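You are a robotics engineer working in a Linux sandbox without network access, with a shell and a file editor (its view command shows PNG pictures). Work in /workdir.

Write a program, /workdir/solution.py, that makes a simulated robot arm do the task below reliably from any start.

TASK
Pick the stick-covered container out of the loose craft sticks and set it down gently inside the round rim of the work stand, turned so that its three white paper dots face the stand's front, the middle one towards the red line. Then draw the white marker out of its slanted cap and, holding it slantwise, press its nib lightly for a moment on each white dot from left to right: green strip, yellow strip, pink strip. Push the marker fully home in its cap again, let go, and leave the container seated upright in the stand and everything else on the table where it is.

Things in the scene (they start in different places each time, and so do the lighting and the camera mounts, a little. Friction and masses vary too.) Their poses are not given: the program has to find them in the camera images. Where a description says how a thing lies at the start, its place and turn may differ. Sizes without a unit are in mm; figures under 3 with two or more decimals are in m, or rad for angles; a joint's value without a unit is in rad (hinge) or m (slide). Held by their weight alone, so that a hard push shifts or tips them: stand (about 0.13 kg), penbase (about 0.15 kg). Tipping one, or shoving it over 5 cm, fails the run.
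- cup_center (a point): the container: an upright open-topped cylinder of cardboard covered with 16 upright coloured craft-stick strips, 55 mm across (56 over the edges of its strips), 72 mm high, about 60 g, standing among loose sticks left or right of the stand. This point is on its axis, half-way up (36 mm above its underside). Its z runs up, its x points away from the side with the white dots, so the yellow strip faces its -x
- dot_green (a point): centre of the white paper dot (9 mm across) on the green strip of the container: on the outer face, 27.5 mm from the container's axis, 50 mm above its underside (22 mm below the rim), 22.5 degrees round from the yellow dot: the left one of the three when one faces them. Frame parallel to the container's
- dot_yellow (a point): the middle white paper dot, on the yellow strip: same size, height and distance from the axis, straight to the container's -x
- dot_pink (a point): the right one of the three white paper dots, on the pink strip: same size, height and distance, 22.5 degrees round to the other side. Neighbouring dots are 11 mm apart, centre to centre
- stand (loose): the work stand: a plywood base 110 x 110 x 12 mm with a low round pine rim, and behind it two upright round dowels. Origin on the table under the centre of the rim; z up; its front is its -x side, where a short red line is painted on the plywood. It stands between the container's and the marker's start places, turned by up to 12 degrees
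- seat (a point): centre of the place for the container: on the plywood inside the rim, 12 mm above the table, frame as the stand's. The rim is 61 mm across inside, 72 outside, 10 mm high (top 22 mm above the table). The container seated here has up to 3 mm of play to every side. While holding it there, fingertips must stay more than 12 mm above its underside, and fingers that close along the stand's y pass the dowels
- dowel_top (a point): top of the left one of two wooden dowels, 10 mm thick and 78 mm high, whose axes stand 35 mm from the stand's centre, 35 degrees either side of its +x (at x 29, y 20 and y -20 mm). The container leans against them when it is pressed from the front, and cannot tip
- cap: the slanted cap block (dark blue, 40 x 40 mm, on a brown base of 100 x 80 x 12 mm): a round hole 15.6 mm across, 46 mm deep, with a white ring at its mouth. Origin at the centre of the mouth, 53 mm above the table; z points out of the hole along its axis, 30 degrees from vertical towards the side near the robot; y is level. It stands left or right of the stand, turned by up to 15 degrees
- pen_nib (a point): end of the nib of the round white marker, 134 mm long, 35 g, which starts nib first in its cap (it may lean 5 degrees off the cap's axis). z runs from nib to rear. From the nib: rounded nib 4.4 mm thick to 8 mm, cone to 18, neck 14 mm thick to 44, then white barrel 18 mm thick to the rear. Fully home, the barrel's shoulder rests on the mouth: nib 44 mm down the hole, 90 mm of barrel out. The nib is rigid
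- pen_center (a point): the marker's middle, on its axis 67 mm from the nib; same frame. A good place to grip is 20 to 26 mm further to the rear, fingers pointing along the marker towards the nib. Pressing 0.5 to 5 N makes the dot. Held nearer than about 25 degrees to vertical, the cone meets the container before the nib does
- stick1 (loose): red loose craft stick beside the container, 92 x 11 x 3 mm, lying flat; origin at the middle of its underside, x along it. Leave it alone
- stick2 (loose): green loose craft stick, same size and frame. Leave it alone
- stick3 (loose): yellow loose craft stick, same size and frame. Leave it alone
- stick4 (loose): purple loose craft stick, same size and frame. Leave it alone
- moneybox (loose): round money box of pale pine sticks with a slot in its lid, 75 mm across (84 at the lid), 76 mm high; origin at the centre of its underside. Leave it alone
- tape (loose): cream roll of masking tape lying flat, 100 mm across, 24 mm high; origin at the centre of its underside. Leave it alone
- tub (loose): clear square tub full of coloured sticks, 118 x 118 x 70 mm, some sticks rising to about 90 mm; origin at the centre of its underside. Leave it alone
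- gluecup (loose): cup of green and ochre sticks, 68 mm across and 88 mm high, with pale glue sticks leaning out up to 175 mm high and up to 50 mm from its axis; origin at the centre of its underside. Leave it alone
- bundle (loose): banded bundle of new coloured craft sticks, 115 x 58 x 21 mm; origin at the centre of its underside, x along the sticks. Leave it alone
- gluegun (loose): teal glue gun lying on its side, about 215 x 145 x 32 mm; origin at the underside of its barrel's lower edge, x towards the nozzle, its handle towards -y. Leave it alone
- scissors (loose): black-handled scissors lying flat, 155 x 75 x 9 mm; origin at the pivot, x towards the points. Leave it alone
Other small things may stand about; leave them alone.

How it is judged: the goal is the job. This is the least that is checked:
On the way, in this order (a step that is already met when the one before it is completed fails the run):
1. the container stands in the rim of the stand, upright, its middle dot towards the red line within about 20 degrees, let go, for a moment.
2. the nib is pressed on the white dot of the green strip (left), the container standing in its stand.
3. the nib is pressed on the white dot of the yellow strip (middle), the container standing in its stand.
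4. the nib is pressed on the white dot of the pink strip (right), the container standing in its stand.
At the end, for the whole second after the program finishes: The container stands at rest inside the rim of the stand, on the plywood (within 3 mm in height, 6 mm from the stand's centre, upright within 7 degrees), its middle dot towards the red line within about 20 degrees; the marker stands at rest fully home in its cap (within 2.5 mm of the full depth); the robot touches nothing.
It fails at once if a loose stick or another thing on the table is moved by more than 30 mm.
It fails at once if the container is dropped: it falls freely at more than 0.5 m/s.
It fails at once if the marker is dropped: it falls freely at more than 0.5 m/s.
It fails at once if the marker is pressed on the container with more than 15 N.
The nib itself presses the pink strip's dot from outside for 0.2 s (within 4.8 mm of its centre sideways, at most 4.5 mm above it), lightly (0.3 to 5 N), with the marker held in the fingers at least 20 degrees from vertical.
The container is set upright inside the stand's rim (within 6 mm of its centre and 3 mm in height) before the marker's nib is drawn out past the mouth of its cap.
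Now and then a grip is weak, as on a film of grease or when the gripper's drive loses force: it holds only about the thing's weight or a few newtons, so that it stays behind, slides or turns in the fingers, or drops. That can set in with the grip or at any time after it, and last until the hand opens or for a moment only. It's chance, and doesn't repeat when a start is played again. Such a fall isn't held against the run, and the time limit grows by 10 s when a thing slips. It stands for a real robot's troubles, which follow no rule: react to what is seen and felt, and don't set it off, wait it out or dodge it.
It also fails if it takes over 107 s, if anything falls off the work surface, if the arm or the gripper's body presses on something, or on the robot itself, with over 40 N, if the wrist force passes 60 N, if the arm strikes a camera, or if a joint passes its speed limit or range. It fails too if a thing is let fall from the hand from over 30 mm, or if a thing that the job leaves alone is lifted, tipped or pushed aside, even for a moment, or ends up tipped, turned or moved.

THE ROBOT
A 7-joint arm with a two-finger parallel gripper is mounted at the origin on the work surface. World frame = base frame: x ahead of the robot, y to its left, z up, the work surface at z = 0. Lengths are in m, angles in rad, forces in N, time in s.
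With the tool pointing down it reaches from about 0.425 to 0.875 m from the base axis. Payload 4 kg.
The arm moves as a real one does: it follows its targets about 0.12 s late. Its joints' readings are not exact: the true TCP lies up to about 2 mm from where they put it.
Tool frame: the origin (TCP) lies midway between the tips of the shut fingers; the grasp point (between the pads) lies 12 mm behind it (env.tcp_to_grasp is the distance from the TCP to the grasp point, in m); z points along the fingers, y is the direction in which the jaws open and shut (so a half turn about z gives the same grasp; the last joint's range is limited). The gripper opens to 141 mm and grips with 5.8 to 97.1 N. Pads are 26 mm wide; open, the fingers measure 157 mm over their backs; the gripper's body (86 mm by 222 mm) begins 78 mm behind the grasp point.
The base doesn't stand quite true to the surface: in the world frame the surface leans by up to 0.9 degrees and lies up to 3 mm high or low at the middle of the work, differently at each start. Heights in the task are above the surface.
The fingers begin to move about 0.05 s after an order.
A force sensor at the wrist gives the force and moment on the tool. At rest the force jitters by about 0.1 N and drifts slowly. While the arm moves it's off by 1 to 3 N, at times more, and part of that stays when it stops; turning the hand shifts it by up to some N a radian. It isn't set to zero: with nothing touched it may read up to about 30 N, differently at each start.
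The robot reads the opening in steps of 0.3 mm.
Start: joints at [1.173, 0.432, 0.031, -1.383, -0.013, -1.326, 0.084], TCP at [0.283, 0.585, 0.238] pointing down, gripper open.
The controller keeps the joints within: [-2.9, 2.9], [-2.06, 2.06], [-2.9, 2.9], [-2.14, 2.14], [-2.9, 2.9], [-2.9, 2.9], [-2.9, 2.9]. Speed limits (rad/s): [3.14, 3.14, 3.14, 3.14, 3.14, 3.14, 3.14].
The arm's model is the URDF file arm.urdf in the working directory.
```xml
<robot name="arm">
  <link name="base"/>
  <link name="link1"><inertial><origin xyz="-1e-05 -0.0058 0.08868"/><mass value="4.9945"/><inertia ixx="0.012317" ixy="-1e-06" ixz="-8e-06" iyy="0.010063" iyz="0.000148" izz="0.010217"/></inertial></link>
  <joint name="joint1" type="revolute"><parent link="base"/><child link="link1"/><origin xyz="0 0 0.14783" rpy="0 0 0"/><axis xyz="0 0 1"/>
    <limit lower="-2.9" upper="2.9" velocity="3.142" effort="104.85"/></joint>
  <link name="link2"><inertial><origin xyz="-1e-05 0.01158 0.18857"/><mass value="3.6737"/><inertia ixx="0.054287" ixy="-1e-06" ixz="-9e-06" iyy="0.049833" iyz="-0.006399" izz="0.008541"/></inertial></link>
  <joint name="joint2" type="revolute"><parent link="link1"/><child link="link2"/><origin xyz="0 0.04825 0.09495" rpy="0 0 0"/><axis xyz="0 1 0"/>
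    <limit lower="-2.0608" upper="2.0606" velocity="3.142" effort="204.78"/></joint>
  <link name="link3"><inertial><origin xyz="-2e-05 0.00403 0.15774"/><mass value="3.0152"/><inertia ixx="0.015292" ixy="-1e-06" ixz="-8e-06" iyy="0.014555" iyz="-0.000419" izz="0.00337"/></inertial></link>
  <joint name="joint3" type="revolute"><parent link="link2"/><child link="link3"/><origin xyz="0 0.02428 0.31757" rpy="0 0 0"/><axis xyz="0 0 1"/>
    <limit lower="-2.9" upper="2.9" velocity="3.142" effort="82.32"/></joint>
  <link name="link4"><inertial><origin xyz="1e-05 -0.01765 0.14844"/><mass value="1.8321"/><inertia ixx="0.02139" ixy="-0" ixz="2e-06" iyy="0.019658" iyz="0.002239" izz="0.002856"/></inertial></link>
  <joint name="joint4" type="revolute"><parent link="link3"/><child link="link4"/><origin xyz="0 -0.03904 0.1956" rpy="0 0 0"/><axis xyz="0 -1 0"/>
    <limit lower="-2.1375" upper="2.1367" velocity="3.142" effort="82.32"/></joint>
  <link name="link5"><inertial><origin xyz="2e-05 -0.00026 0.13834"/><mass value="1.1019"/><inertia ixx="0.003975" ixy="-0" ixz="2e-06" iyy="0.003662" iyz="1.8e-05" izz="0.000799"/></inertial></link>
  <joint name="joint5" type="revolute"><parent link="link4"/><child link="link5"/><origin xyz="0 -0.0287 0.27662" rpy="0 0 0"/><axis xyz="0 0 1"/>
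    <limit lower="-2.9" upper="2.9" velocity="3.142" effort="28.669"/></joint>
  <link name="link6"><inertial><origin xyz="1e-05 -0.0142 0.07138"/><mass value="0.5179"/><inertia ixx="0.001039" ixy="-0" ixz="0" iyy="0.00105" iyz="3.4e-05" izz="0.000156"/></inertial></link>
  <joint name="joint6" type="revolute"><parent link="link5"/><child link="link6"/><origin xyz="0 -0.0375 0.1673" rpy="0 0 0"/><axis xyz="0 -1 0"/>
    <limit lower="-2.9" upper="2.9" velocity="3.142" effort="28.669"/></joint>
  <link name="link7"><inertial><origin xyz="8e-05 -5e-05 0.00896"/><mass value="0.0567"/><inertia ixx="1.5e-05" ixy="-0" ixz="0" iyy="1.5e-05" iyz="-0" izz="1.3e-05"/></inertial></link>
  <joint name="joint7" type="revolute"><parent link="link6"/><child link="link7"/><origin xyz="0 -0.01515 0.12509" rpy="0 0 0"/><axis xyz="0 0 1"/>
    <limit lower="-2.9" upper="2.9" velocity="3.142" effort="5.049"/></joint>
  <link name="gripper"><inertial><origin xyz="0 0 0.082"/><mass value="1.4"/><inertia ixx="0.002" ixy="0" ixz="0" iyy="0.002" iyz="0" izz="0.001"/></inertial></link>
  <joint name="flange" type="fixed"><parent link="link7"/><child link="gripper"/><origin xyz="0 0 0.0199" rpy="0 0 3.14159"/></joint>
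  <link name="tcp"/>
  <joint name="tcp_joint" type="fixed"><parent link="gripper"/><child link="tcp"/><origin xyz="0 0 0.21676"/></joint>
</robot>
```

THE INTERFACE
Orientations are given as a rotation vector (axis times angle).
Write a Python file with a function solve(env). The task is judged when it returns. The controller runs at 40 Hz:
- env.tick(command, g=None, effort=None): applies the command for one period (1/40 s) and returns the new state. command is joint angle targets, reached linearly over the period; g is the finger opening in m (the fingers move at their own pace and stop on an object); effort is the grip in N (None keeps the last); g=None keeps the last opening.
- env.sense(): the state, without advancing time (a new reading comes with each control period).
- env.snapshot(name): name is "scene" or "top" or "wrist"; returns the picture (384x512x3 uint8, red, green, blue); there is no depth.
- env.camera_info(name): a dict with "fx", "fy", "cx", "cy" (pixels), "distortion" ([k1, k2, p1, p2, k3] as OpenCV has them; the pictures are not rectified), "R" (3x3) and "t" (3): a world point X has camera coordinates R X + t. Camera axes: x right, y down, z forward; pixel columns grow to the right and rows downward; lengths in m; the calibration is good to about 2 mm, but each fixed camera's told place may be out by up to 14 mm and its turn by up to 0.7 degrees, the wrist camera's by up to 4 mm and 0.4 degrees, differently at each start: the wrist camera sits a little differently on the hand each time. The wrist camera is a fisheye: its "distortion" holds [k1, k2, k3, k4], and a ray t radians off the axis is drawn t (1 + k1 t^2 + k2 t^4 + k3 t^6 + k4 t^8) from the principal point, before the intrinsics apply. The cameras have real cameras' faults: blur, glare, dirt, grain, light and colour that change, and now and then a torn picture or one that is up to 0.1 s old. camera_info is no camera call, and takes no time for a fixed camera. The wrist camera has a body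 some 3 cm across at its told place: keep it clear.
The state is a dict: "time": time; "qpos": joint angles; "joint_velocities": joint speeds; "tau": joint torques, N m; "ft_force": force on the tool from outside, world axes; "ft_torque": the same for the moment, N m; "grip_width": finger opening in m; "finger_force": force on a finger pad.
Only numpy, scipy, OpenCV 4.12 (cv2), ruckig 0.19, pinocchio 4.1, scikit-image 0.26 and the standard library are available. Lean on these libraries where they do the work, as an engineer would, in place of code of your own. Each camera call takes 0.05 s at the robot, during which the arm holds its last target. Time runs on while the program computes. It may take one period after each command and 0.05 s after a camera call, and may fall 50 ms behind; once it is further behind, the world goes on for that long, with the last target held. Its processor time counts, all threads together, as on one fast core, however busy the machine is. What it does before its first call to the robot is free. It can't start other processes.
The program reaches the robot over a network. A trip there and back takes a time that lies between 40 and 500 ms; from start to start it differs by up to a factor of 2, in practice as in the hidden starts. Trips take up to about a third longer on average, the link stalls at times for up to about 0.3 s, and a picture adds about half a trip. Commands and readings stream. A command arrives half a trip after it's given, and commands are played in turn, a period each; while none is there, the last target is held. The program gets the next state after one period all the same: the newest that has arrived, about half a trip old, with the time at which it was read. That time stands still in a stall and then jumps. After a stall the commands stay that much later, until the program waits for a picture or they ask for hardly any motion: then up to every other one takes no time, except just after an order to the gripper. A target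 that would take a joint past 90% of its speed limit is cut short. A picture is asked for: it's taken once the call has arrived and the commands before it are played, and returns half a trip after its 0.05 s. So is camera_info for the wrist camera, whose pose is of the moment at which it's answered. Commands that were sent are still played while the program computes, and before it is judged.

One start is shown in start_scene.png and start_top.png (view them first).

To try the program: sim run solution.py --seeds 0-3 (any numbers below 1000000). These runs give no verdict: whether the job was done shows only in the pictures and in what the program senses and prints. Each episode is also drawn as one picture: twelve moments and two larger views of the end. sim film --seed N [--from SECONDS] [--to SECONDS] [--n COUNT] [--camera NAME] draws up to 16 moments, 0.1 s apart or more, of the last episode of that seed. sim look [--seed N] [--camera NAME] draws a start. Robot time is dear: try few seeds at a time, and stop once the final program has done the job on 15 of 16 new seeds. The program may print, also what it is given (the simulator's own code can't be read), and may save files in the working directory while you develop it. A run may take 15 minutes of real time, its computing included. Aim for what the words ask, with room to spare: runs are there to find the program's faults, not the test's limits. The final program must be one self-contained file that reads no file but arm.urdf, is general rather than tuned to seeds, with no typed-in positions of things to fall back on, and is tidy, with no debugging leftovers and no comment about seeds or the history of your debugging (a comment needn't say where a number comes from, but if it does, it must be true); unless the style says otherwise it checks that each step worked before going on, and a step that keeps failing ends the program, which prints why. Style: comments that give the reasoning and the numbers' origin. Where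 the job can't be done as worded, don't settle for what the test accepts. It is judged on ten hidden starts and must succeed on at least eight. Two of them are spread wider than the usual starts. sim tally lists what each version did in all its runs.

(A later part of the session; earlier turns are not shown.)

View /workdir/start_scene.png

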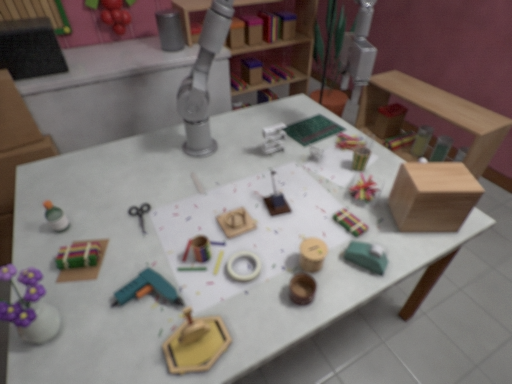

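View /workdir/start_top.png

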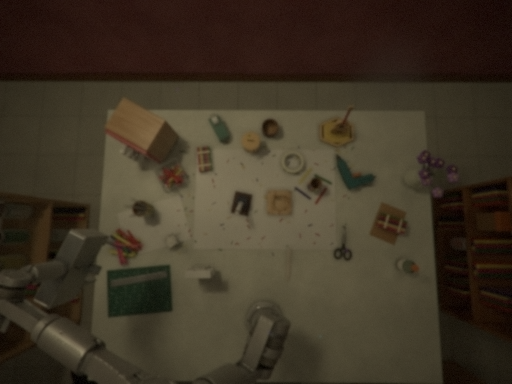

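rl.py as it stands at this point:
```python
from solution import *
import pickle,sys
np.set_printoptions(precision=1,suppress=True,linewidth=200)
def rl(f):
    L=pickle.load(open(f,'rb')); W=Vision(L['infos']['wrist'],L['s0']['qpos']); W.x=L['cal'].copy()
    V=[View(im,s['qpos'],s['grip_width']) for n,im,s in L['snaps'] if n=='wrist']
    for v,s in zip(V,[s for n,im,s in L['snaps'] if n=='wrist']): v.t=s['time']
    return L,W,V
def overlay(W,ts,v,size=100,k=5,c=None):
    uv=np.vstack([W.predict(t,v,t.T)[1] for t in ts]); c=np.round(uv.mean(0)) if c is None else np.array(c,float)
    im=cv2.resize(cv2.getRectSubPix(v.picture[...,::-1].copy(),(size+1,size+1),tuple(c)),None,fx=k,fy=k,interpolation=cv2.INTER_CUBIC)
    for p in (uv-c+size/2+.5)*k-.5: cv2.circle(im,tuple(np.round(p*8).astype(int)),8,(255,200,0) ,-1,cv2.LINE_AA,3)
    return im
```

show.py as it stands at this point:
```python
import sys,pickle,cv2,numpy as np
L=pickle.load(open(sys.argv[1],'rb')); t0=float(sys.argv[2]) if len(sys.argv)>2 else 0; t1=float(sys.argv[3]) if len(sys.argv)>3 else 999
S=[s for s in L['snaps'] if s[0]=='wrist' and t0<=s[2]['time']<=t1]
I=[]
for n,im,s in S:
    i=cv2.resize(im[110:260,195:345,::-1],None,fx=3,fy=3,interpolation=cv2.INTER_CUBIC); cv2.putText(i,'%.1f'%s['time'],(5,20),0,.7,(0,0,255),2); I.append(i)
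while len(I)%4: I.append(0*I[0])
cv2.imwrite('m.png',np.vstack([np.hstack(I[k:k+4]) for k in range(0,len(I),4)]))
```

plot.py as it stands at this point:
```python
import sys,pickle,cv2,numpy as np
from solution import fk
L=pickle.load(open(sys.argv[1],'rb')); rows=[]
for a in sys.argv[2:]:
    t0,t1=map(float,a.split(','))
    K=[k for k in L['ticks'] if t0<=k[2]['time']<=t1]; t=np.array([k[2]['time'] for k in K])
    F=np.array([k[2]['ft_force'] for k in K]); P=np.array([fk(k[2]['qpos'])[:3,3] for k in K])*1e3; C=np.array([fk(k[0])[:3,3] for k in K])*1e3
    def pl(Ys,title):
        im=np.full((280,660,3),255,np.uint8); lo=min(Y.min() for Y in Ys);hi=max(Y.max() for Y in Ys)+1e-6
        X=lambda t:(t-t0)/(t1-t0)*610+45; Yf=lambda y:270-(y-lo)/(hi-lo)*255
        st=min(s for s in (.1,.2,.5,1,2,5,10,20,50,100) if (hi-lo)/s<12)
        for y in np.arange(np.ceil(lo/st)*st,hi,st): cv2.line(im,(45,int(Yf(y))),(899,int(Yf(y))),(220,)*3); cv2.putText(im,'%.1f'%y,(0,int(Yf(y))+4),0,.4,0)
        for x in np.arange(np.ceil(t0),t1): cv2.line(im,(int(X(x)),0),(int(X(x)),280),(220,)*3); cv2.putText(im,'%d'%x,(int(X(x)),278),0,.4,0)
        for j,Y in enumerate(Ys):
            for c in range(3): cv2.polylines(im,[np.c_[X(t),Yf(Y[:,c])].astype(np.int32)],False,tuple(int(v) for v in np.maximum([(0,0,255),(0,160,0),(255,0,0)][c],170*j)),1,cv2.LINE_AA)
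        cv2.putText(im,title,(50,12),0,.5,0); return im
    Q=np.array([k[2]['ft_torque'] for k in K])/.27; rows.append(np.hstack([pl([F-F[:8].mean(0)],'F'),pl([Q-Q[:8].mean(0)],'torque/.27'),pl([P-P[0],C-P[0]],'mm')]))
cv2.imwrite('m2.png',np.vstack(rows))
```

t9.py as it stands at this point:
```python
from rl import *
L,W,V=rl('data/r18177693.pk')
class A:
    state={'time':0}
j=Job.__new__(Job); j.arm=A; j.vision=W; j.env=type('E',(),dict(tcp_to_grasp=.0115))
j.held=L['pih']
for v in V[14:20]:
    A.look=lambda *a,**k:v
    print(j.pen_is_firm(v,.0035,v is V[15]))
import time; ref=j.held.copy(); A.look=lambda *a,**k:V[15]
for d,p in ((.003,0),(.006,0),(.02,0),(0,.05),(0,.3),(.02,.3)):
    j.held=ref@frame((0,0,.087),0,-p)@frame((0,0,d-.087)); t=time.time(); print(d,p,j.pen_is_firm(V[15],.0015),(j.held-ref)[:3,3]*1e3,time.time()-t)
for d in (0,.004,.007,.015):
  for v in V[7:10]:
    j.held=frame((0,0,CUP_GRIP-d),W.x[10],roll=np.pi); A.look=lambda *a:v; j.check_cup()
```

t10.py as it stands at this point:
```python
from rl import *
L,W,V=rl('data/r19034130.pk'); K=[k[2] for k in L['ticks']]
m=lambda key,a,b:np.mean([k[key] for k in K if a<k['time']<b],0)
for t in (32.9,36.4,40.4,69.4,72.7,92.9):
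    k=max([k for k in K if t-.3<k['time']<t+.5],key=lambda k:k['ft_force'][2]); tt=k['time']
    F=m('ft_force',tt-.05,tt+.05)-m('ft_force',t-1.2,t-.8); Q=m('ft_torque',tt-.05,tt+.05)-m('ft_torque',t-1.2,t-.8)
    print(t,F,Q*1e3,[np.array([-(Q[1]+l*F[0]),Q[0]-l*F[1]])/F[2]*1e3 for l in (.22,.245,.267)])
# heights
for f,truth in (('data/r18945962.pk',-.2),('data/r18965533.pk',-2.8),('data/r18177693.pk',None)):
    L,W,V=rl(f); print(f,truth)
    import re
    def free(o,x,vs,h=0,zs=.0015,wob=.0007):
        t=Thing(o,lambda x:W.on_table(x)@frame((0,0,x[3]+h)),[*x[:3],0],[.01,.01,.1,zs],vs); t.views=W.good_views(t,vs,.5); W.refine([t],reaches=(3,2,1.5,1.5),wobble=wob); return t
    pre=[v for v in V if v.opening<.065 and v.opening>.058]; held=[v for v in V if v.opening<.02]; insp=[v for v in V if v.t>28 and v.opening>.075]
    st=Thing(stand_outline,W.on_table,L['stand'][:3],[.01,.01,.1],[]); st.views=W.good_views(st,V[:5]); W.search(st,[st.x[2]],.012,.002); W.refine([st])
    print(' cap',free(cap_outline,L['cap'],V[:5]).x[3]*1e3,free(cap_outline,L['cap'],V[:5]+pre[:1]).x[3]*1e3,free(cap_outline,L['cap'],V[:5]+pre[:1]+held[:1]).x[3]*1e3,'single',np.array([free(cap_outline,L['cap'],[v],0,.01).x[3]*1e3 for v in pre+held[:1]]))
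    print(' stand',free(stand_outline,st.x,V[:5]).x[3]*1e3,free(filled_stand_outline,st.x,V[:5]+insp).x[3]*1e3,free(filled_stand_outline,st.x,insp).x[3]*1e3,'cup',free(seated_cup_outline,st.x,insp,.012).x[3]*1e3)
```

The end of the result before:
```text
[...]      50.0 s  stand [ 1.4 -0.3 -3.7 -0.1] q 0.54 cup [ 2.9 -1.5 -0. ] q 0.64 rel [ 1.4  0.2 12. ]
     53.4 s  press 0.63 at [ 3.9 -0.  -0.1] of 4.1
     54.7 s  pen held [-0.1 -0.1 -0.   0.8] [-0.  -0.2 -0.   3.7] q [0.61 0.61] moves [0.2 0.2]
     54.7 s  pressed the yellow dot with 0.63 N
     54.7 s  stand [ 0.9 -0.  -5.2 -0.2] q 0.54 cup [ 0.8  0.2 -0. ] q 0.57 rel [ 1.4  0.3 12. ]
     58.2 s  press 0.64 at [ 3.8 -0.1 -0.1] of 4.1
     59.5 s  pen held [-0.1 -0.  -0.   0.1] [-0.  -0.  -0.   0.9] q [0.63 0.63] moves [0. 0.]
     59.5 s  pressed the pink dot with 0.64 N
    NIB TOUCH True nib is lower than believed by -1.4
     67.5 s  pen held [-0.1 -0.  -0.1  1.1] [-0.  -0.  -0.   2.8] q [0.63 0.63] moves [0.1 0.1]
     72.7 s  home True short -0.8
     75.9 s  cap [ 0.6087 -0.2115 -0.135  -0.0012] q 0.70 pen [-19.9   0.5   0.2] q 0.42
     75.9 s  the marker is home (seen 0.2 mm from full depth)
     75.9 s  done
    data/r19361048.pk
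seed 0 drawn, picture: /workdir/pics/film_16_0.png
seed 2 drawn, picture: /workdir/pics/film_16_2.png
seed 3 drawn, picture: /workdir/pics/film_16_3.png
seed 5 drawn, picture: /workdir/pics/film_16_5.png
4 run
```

```bash
cd /workdir; cat > t11.py <<'E'
from rl import *
I=[]
for f,ts in (('data/r19462194.pk',(80.8,92.2,118.0)),('data/r19363122.pk',(54.8,))):
    L,W,V=rl(f)
    for t in ts:
        v=min(V,key=lambda v:abs(v.t-t))
        st=Thing(filled_stand_outline,W.on_table,L['stand'],[.01,.01,.1,.0005],[v]); W.search(st,[st.x[2]],.016,0); W.refine([st])
        c=Thing(seated_cup_outline,lambda x:W.on_table((*x,st.x[3]))@frame(SEAT_HEIGHT*UP),st.x[:3]+[.001,0,0],[.004,.003,.03],[v])
        W.refine([c]); print(W.quality(c),(c.x-st.x[:3])*1e3); I.append(overlay(W,[c],v,70,6))
        W.search(c,[c.x[2]],.008,0); W.refine([c]); print(W.quality(c),(c.x-st.x[:3])*1e3); I.append(overlay(W,[c],v,70,6))
L,W,V=rl('data/r19462194.pk')
cap=Thing(cap_outline,W.on_table,[0.4382,0.1609,0.0117,-0.0016],[.003,.003,.03,.001]); vs=W.good_views(cap,V[:5],.5)+[min(V,key=lambda v:abs(v.t-54.5))]
p=Thing(capped_pen_outline,lambda x:cap.T @ MOUTH @ frame((-0.0008, 0, 0), 0, x[0], x[1]) @ frame((x[2] - PEN_NECK) * UP),[-.02,0,0],[.02,.03,.0005],vs)
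for v in vs[:4]: I.append(overlay(W,[p,cap],v,70,6))
while len(I)%4: I.append(0*I[0])
cv2.imwrite('m3.png',np.vstack([np.hstack(I[k:k+4]) for k in range(0,len(I),4)]))
E
python3 t11.py; python3 show.py data/r19462194.pk 54 119; python3 plot.py data/r19462194.pk 17,26 55,62 74,80 110,117
```

View /workdir/m3.png

View /workdir/m.png

View /workdir/m2.png

```text
0.4103401303291321 [ 0.8 -0.1 -0. ]
0.5975914597511292 [ 1.   7.3 -0. ]
0.5774602890014648 [-0. -0.  0.]
0.5631403923034668 [3.5 5.1 0. ]
0.5485549569129944 [ 0.2 -0.4  0. ]
0.5375080108642578 [-2.5  5.7  0. ]
0.5790295004844666 [ 1.4 -0.7  0. ]
0.5551155805587769 [3.2 4.7 0. ]
```

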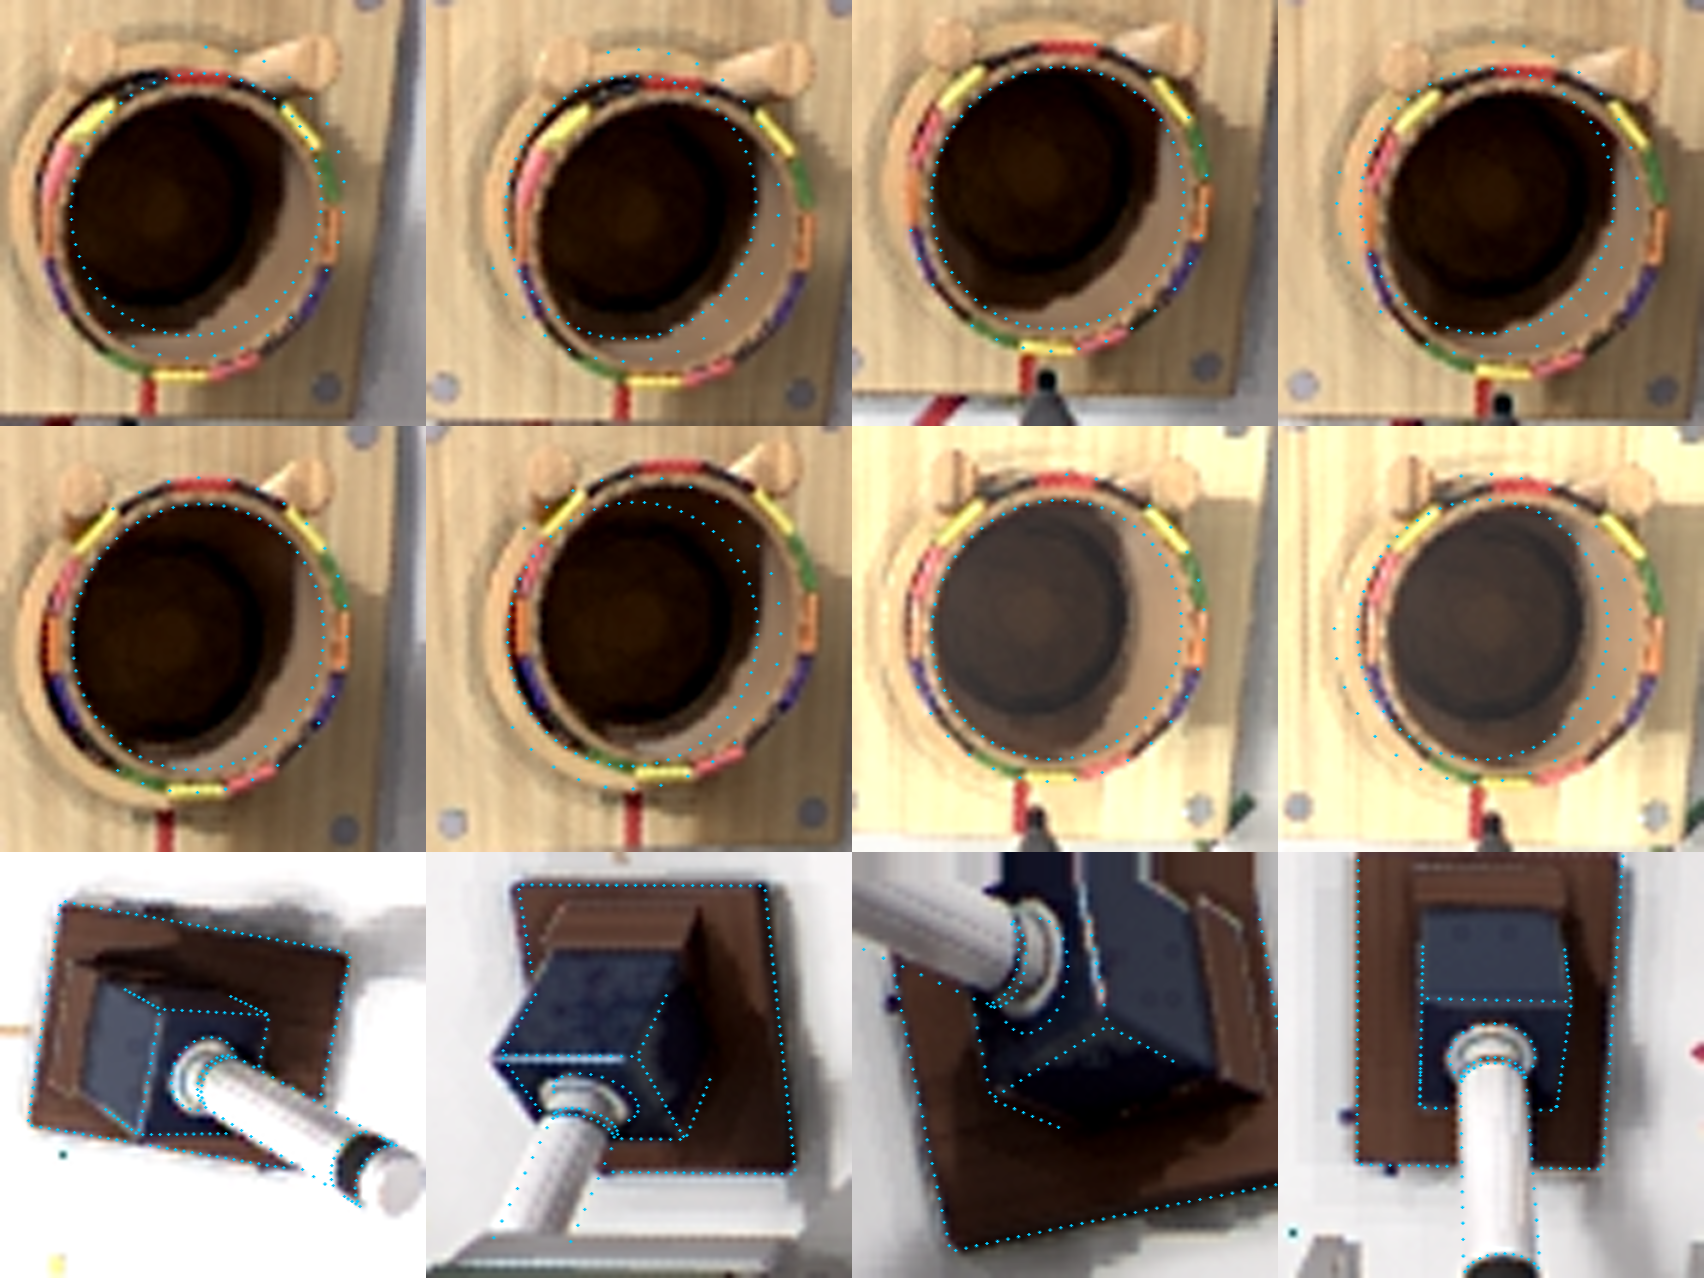

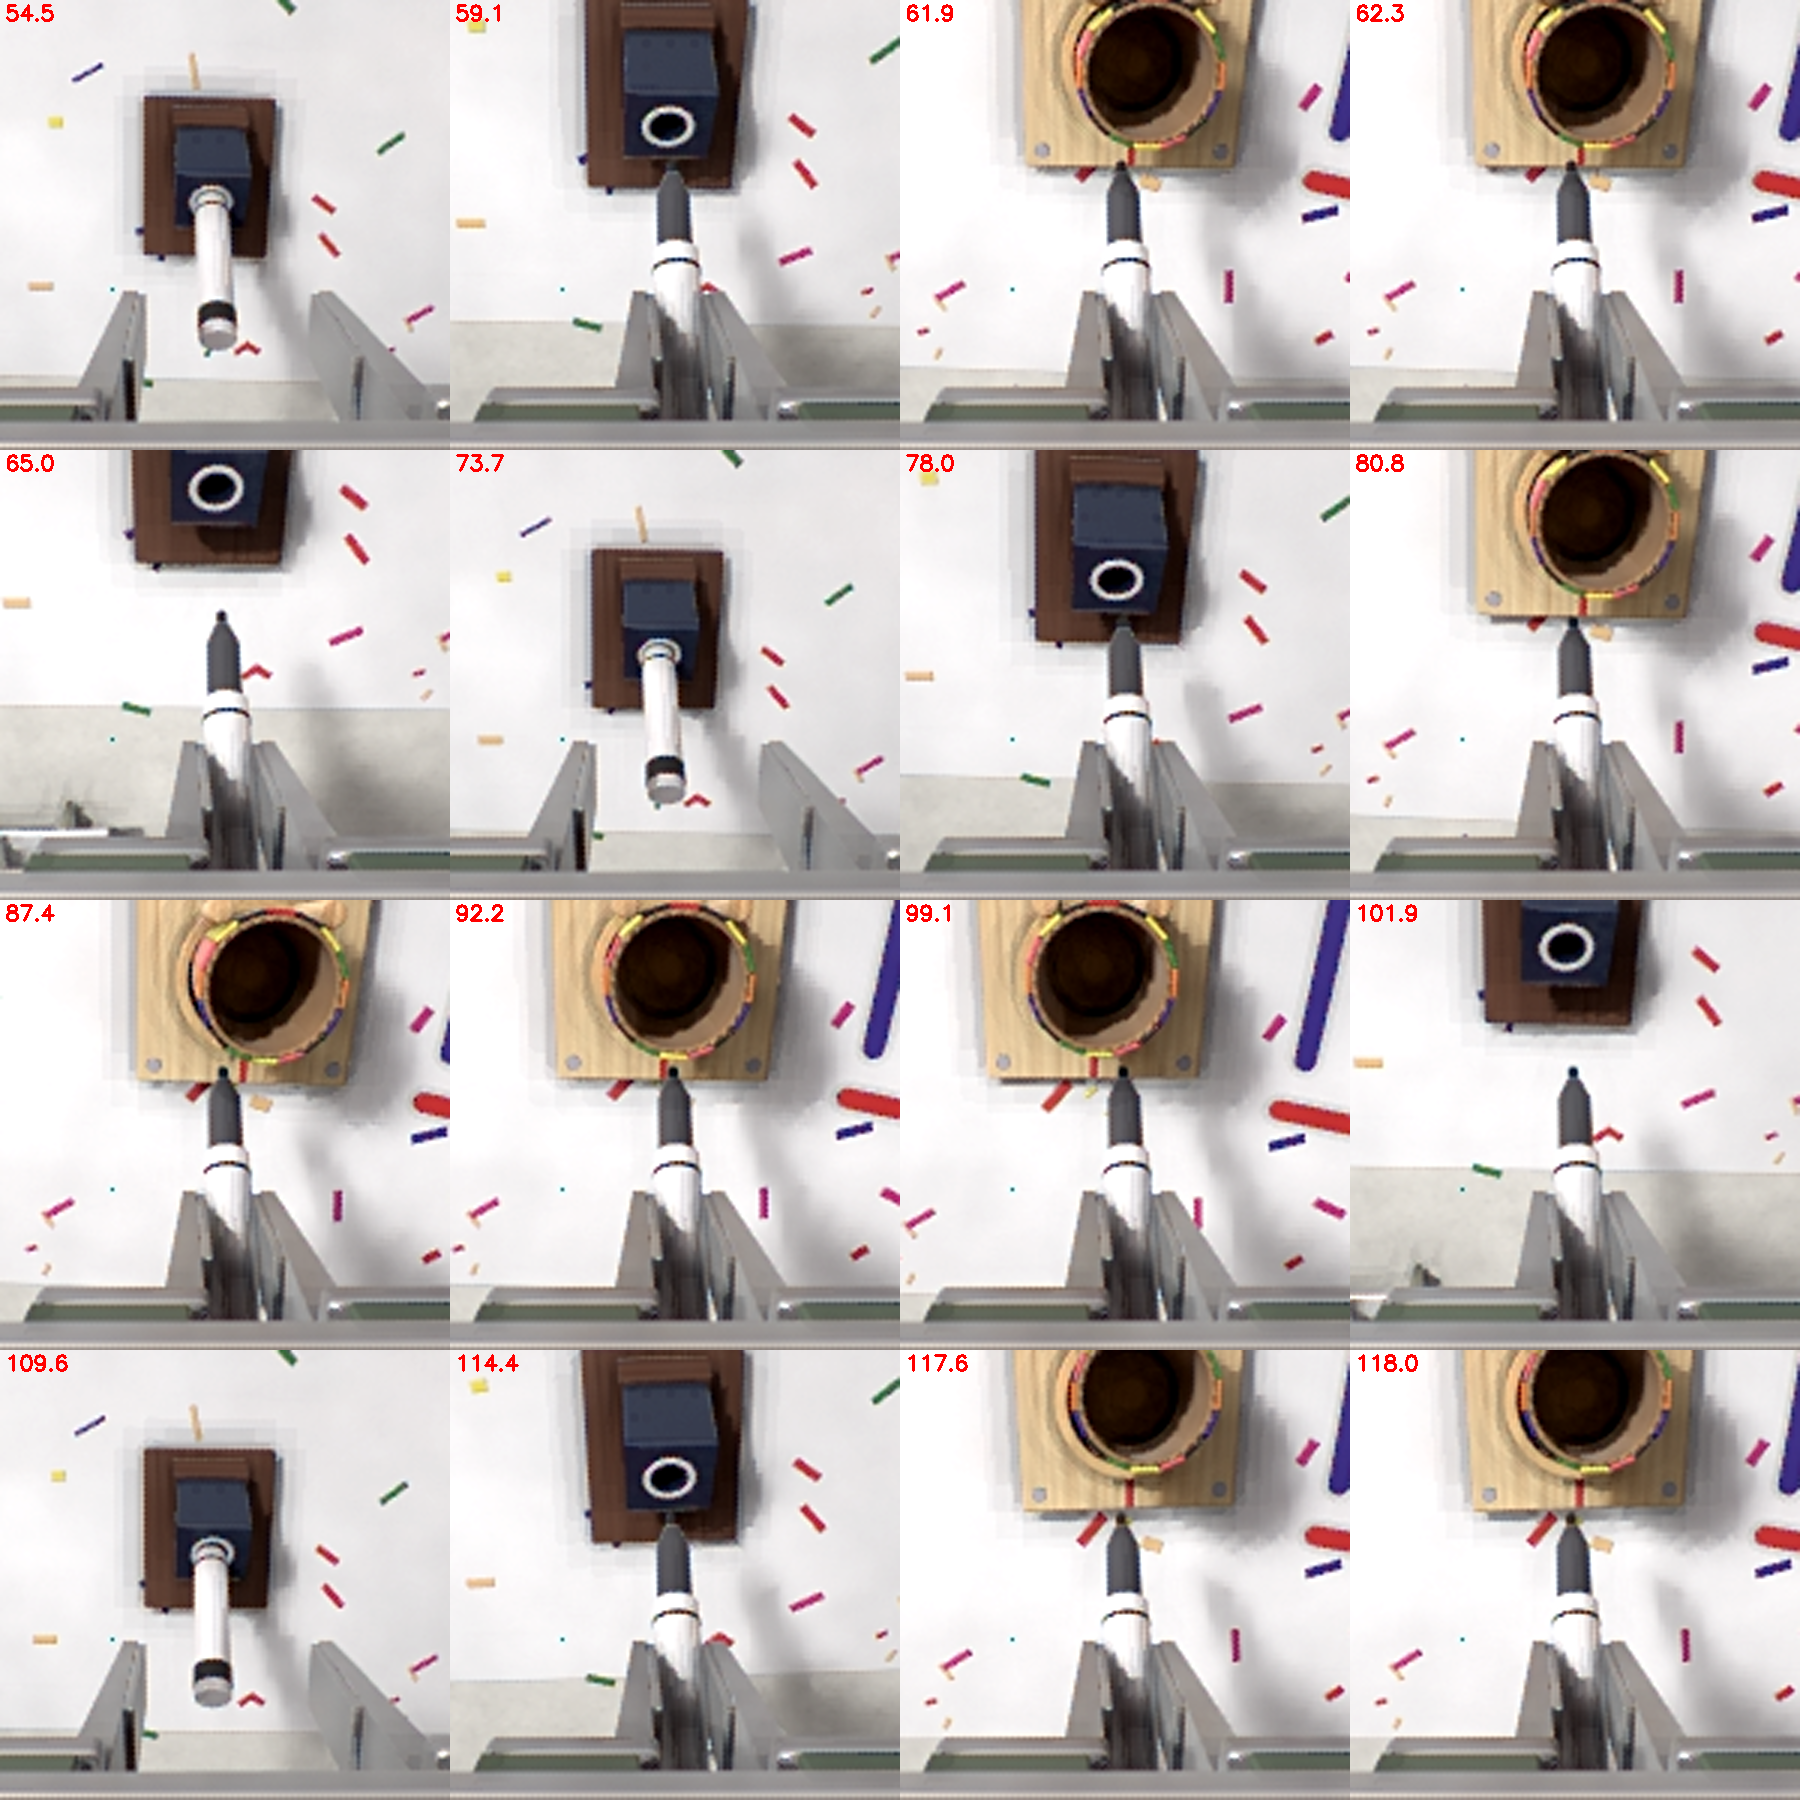

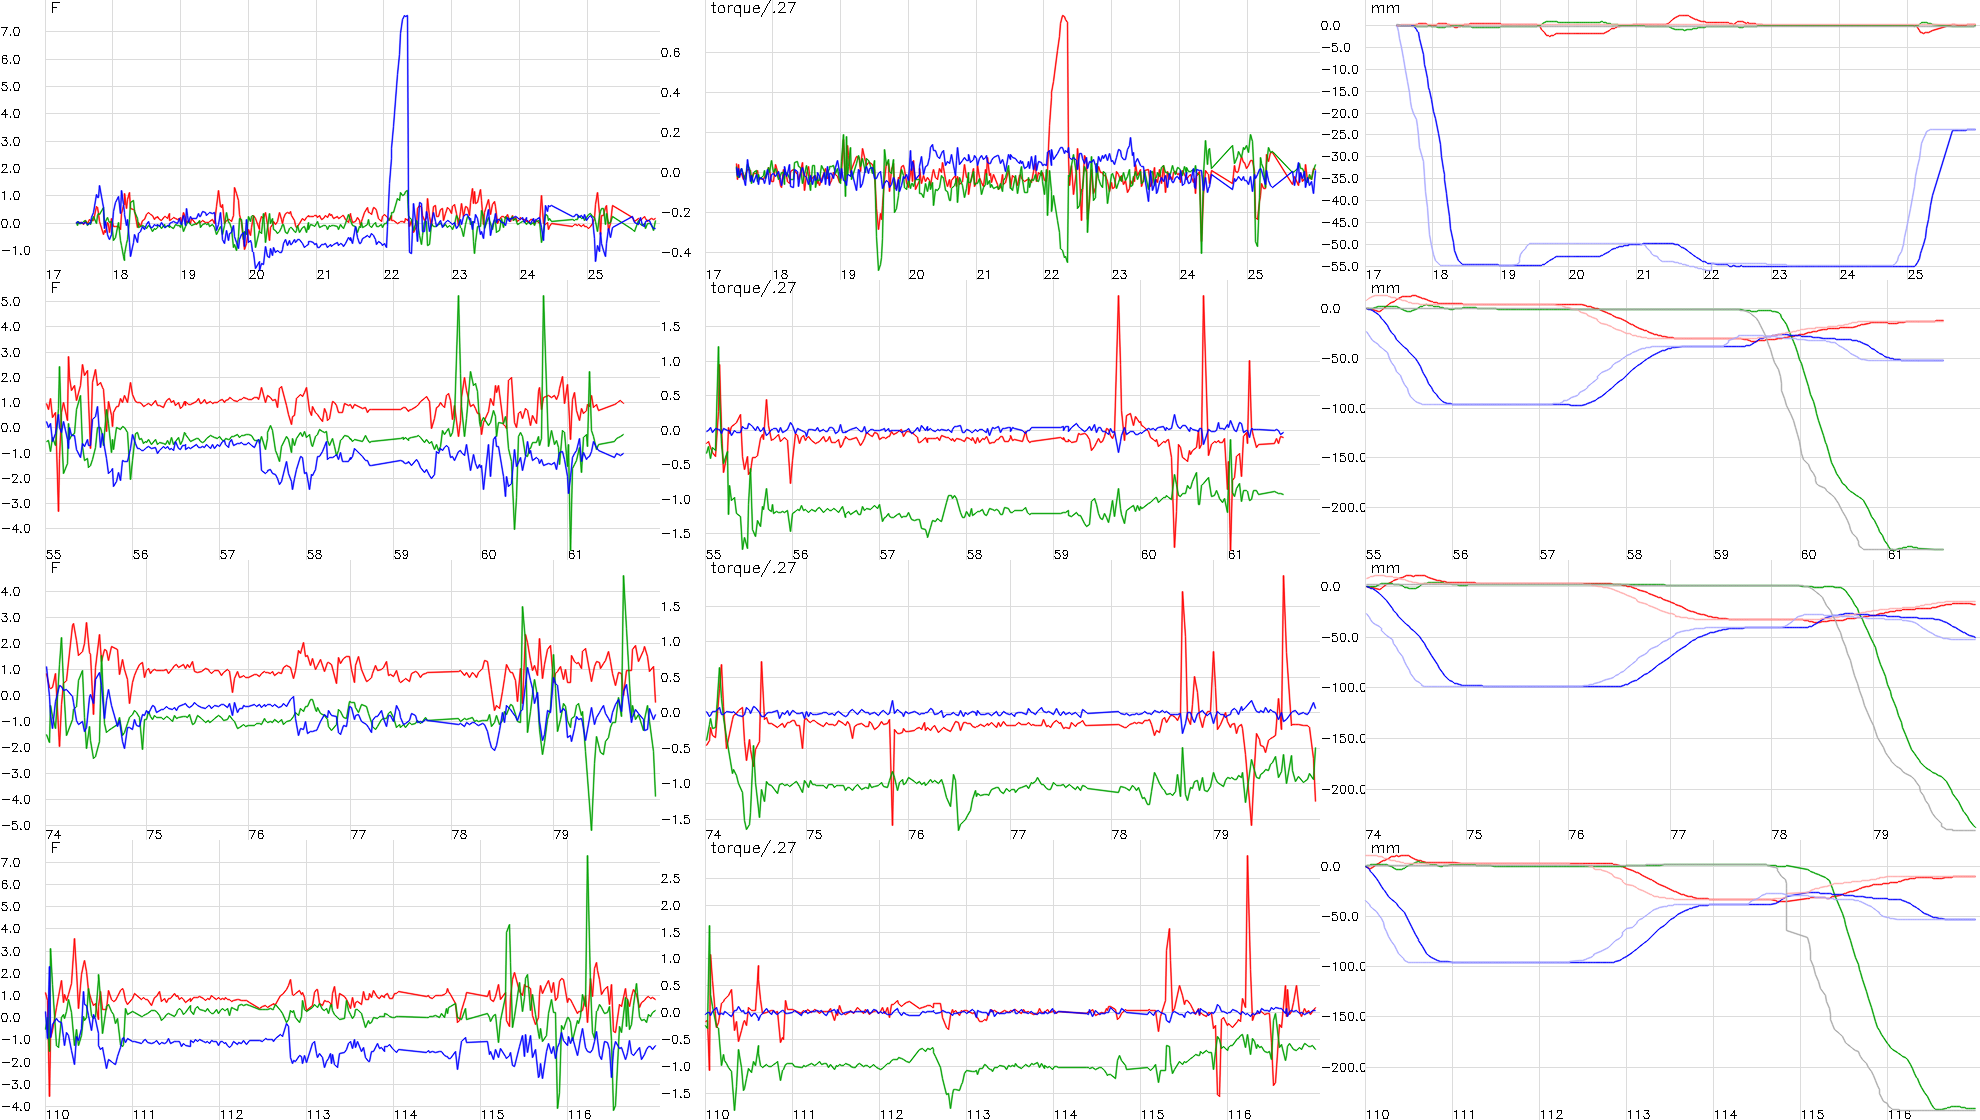

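```bash
cd /workdir; cat > t12.py <<'E'
from rl import *
import glob
rows=[];prof=[];prof2=[]
zs=np.arange(.040,.140,.0002)
for f in ['data/r18177693.pk','data/r18945962.pk','data/r18965533.pk','data/r19363122.pk','data/r19462194.pk','data/r19361048.pk']:
    L,W,V=rl(f); pre=[v for v in V if .058<v.opening<.065]
    cap=Thing(cap_outline,W.on_table,[*L['cap'][:3],0],[.003,.003,.03,.0015]); cap.views=W.good_views(cap,V[:5],.5)+pre[:1]; W.refine([cap])
    R=np.vstack([circle(PEN_RADIUS,z,28) for z in PEN_BAND])
    o=lambda eye:np.vstack([flanks(eye, PEN_RADIUS, 0.050, 0.116, 0.005), flanks(eye, PEN_RADIUS, 0.121, 0.129, 0.0015),R[facing(R, eye) > 0.15]])
    p=Thing(o,lambda x:cap.T @ MOUTH @ frame((x[2], 0, 0), 0, x[0], x[1]) @ frame((- PEN_NECK) * UP),[-.02,0,0],[.04,.03,.001],cap.views); W.refine([p],reaches=(4,2.5,1.5)); print(f,p.x*1e3,W.quality(p))
    for v in cap.views:
        A=inv(v.hand@W.mount())@p.T; eye=inv(A)[:3,3]; a0=np.arctan2(eye[1],eye[0])
        if norm(eye[:2])<.15: continue
        z,a=np.meshgrid(zs,a0+np.linspace(-1,1,40)); uv=W.project(apply(A,np.dstack([.009*np.cos(a),.009*np.sin(a),z])))
        im=sample(v.picture,uv); rows.append(cv2.resize(im[...,::-1],None,fx=3,fy=1)); g=im[8:32].mean((0,2)); k=(zs>.0475)&(zs<.057); print('   ring',round(zs[k][g[k].argmin()]*1e3,1),'eye',eye*1e3)
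im=np.vstack([np.full((30,1500,3),255,np.uint8)]+rows)
for k in range(40,140,5): cv2.line(im,((k-40)*15,0),((k-40)*15,30),(0,0,255)); cv2.putText(im,str(k),((k-40)*15+2,14),0,.5,(0,0,255))
cv2.imwrite('m.png',im)
rows=[]
for f in ['data/r18177693.pk','data/r18945962.pk','data/r18965533.pk','data/r19371918.pk','data/r19363122.pk','data/r19462194.pk','data/r19361048.pk']:
    L,W,V=rl(f); v=[v for v in V if v.opening<.02][2 if f!='data/r19462194.pk' else -5]
    A=inv(W.mount())@L['pih']; z,y=np.meshgrid(np.arange(-.006,.070,.0001),np.arange(-.010,.010,.0002))
    rows.append(cv2.resize(sample(v.picture,W.project(apply(A,np.dstack([0*z,y,z]))))[...,::-1].copy(),None,fx=2,fy=1)); print(inv(A)[:3,3]*1e3)
im=np.vstack([np.full((30,1520,3),255,np.uint8)]+rows)
for k in range(0,70,5): cv2.line(im,(120+k*20,0),(120+k*20,30),(0,0,255)); cv2.putText(im,str(k),(122+k*20,14),0,.5,(0,0,255))
cv2.imwrite('m3.png',im)
E
python3 t12.py; python3 plot.py data/r19363122.pk 44.3,48.7 50.5,54.3; 
```

View /workdir/m.png

View /workdir/m3.png

View /workdir/m2.png

```text
data/r18177693.pk [-25.   -1.2  -0.1] 0.5225198864936829
   ring 52.4 eye [154.8  89.9 349.5]
   ring 53.6 eye [233.  279.  266.1]
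   ring 54.0 eye [205.3  20.7 284.1]
data/r18945962.pk [-17.   10.    0.6] 0.47306355834007263
   ring 53.6 eye [179.6 -62.6 334.6]
   ring 54.2 eye [236.3 -66.9 265.8]
   ring 54.0 eye [171.4 -56.5 304.6]
   ring 54.6 eye [ 166.3 -251.1  309.5]
   ring 53.8 eye [209.6  18.8 281.4]
data/r18965533.pk [-29.4  -8.    0. ] 0.539186418056488
   ring 55.0 eye [156.2  73.6 347.4]
   ring 53.8 eye [280.3 150.3 235. ]
   ring 54.6 eye [211.8  18.1 278.1]
data/r19363122.pk [-29.8   6.1   0.2] 0.5763071775436401
   ring 54.2 eye [220.7 -68.8 309.3]
   ring 54.0 eye [246.1 -31.8 257.6]
   ring 53.0 eye [178.8 -38.3 299.4]
   ring 54.2 eye [213.6  25.1 276.5]
data/r19462194.pk [-44.7   0.1   0.8] 0.4255450367927551
   ring 55.4 eye [201.1 -90.2 323.3]
   ring 55.4 eye [ 279.1 -191.9  237.8]
   ring 56.4 eye [ 215.3 -184.7  279. ]
   ring 55.0 eye [217.9  20.1 276. ]
data/r19361048.pk [-37.1  14.3   0.1] 0.4644472002983093
   ring 55.4 eye [150.2  88.3 357. ]
   ring 54.0 eye [275.7 149.2 241.1]
   ring 55.0 eye [249.8 109.  258.7]
   ring 54.2 eye [213.8  29.8 283.8]
[181.7  18.4 177.3]
Traceback (most recent call last):
  File "/workdir/t12.py", line 22, in <module>
    A=inv(W.mount())@L['pih']; z,y=np.meshgrid(np.arange(-.006,.070,.0001),np.arange(-.010,.010,.0002))
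      ~~~~~~~~~~~~~~^~~~~~~~~
ValueError: matmul: Input operand 1 does not have enough dimensions (has 0, gufunc core with signature (n?,k),(k,m?)->(n?,m?) requires 1)
```

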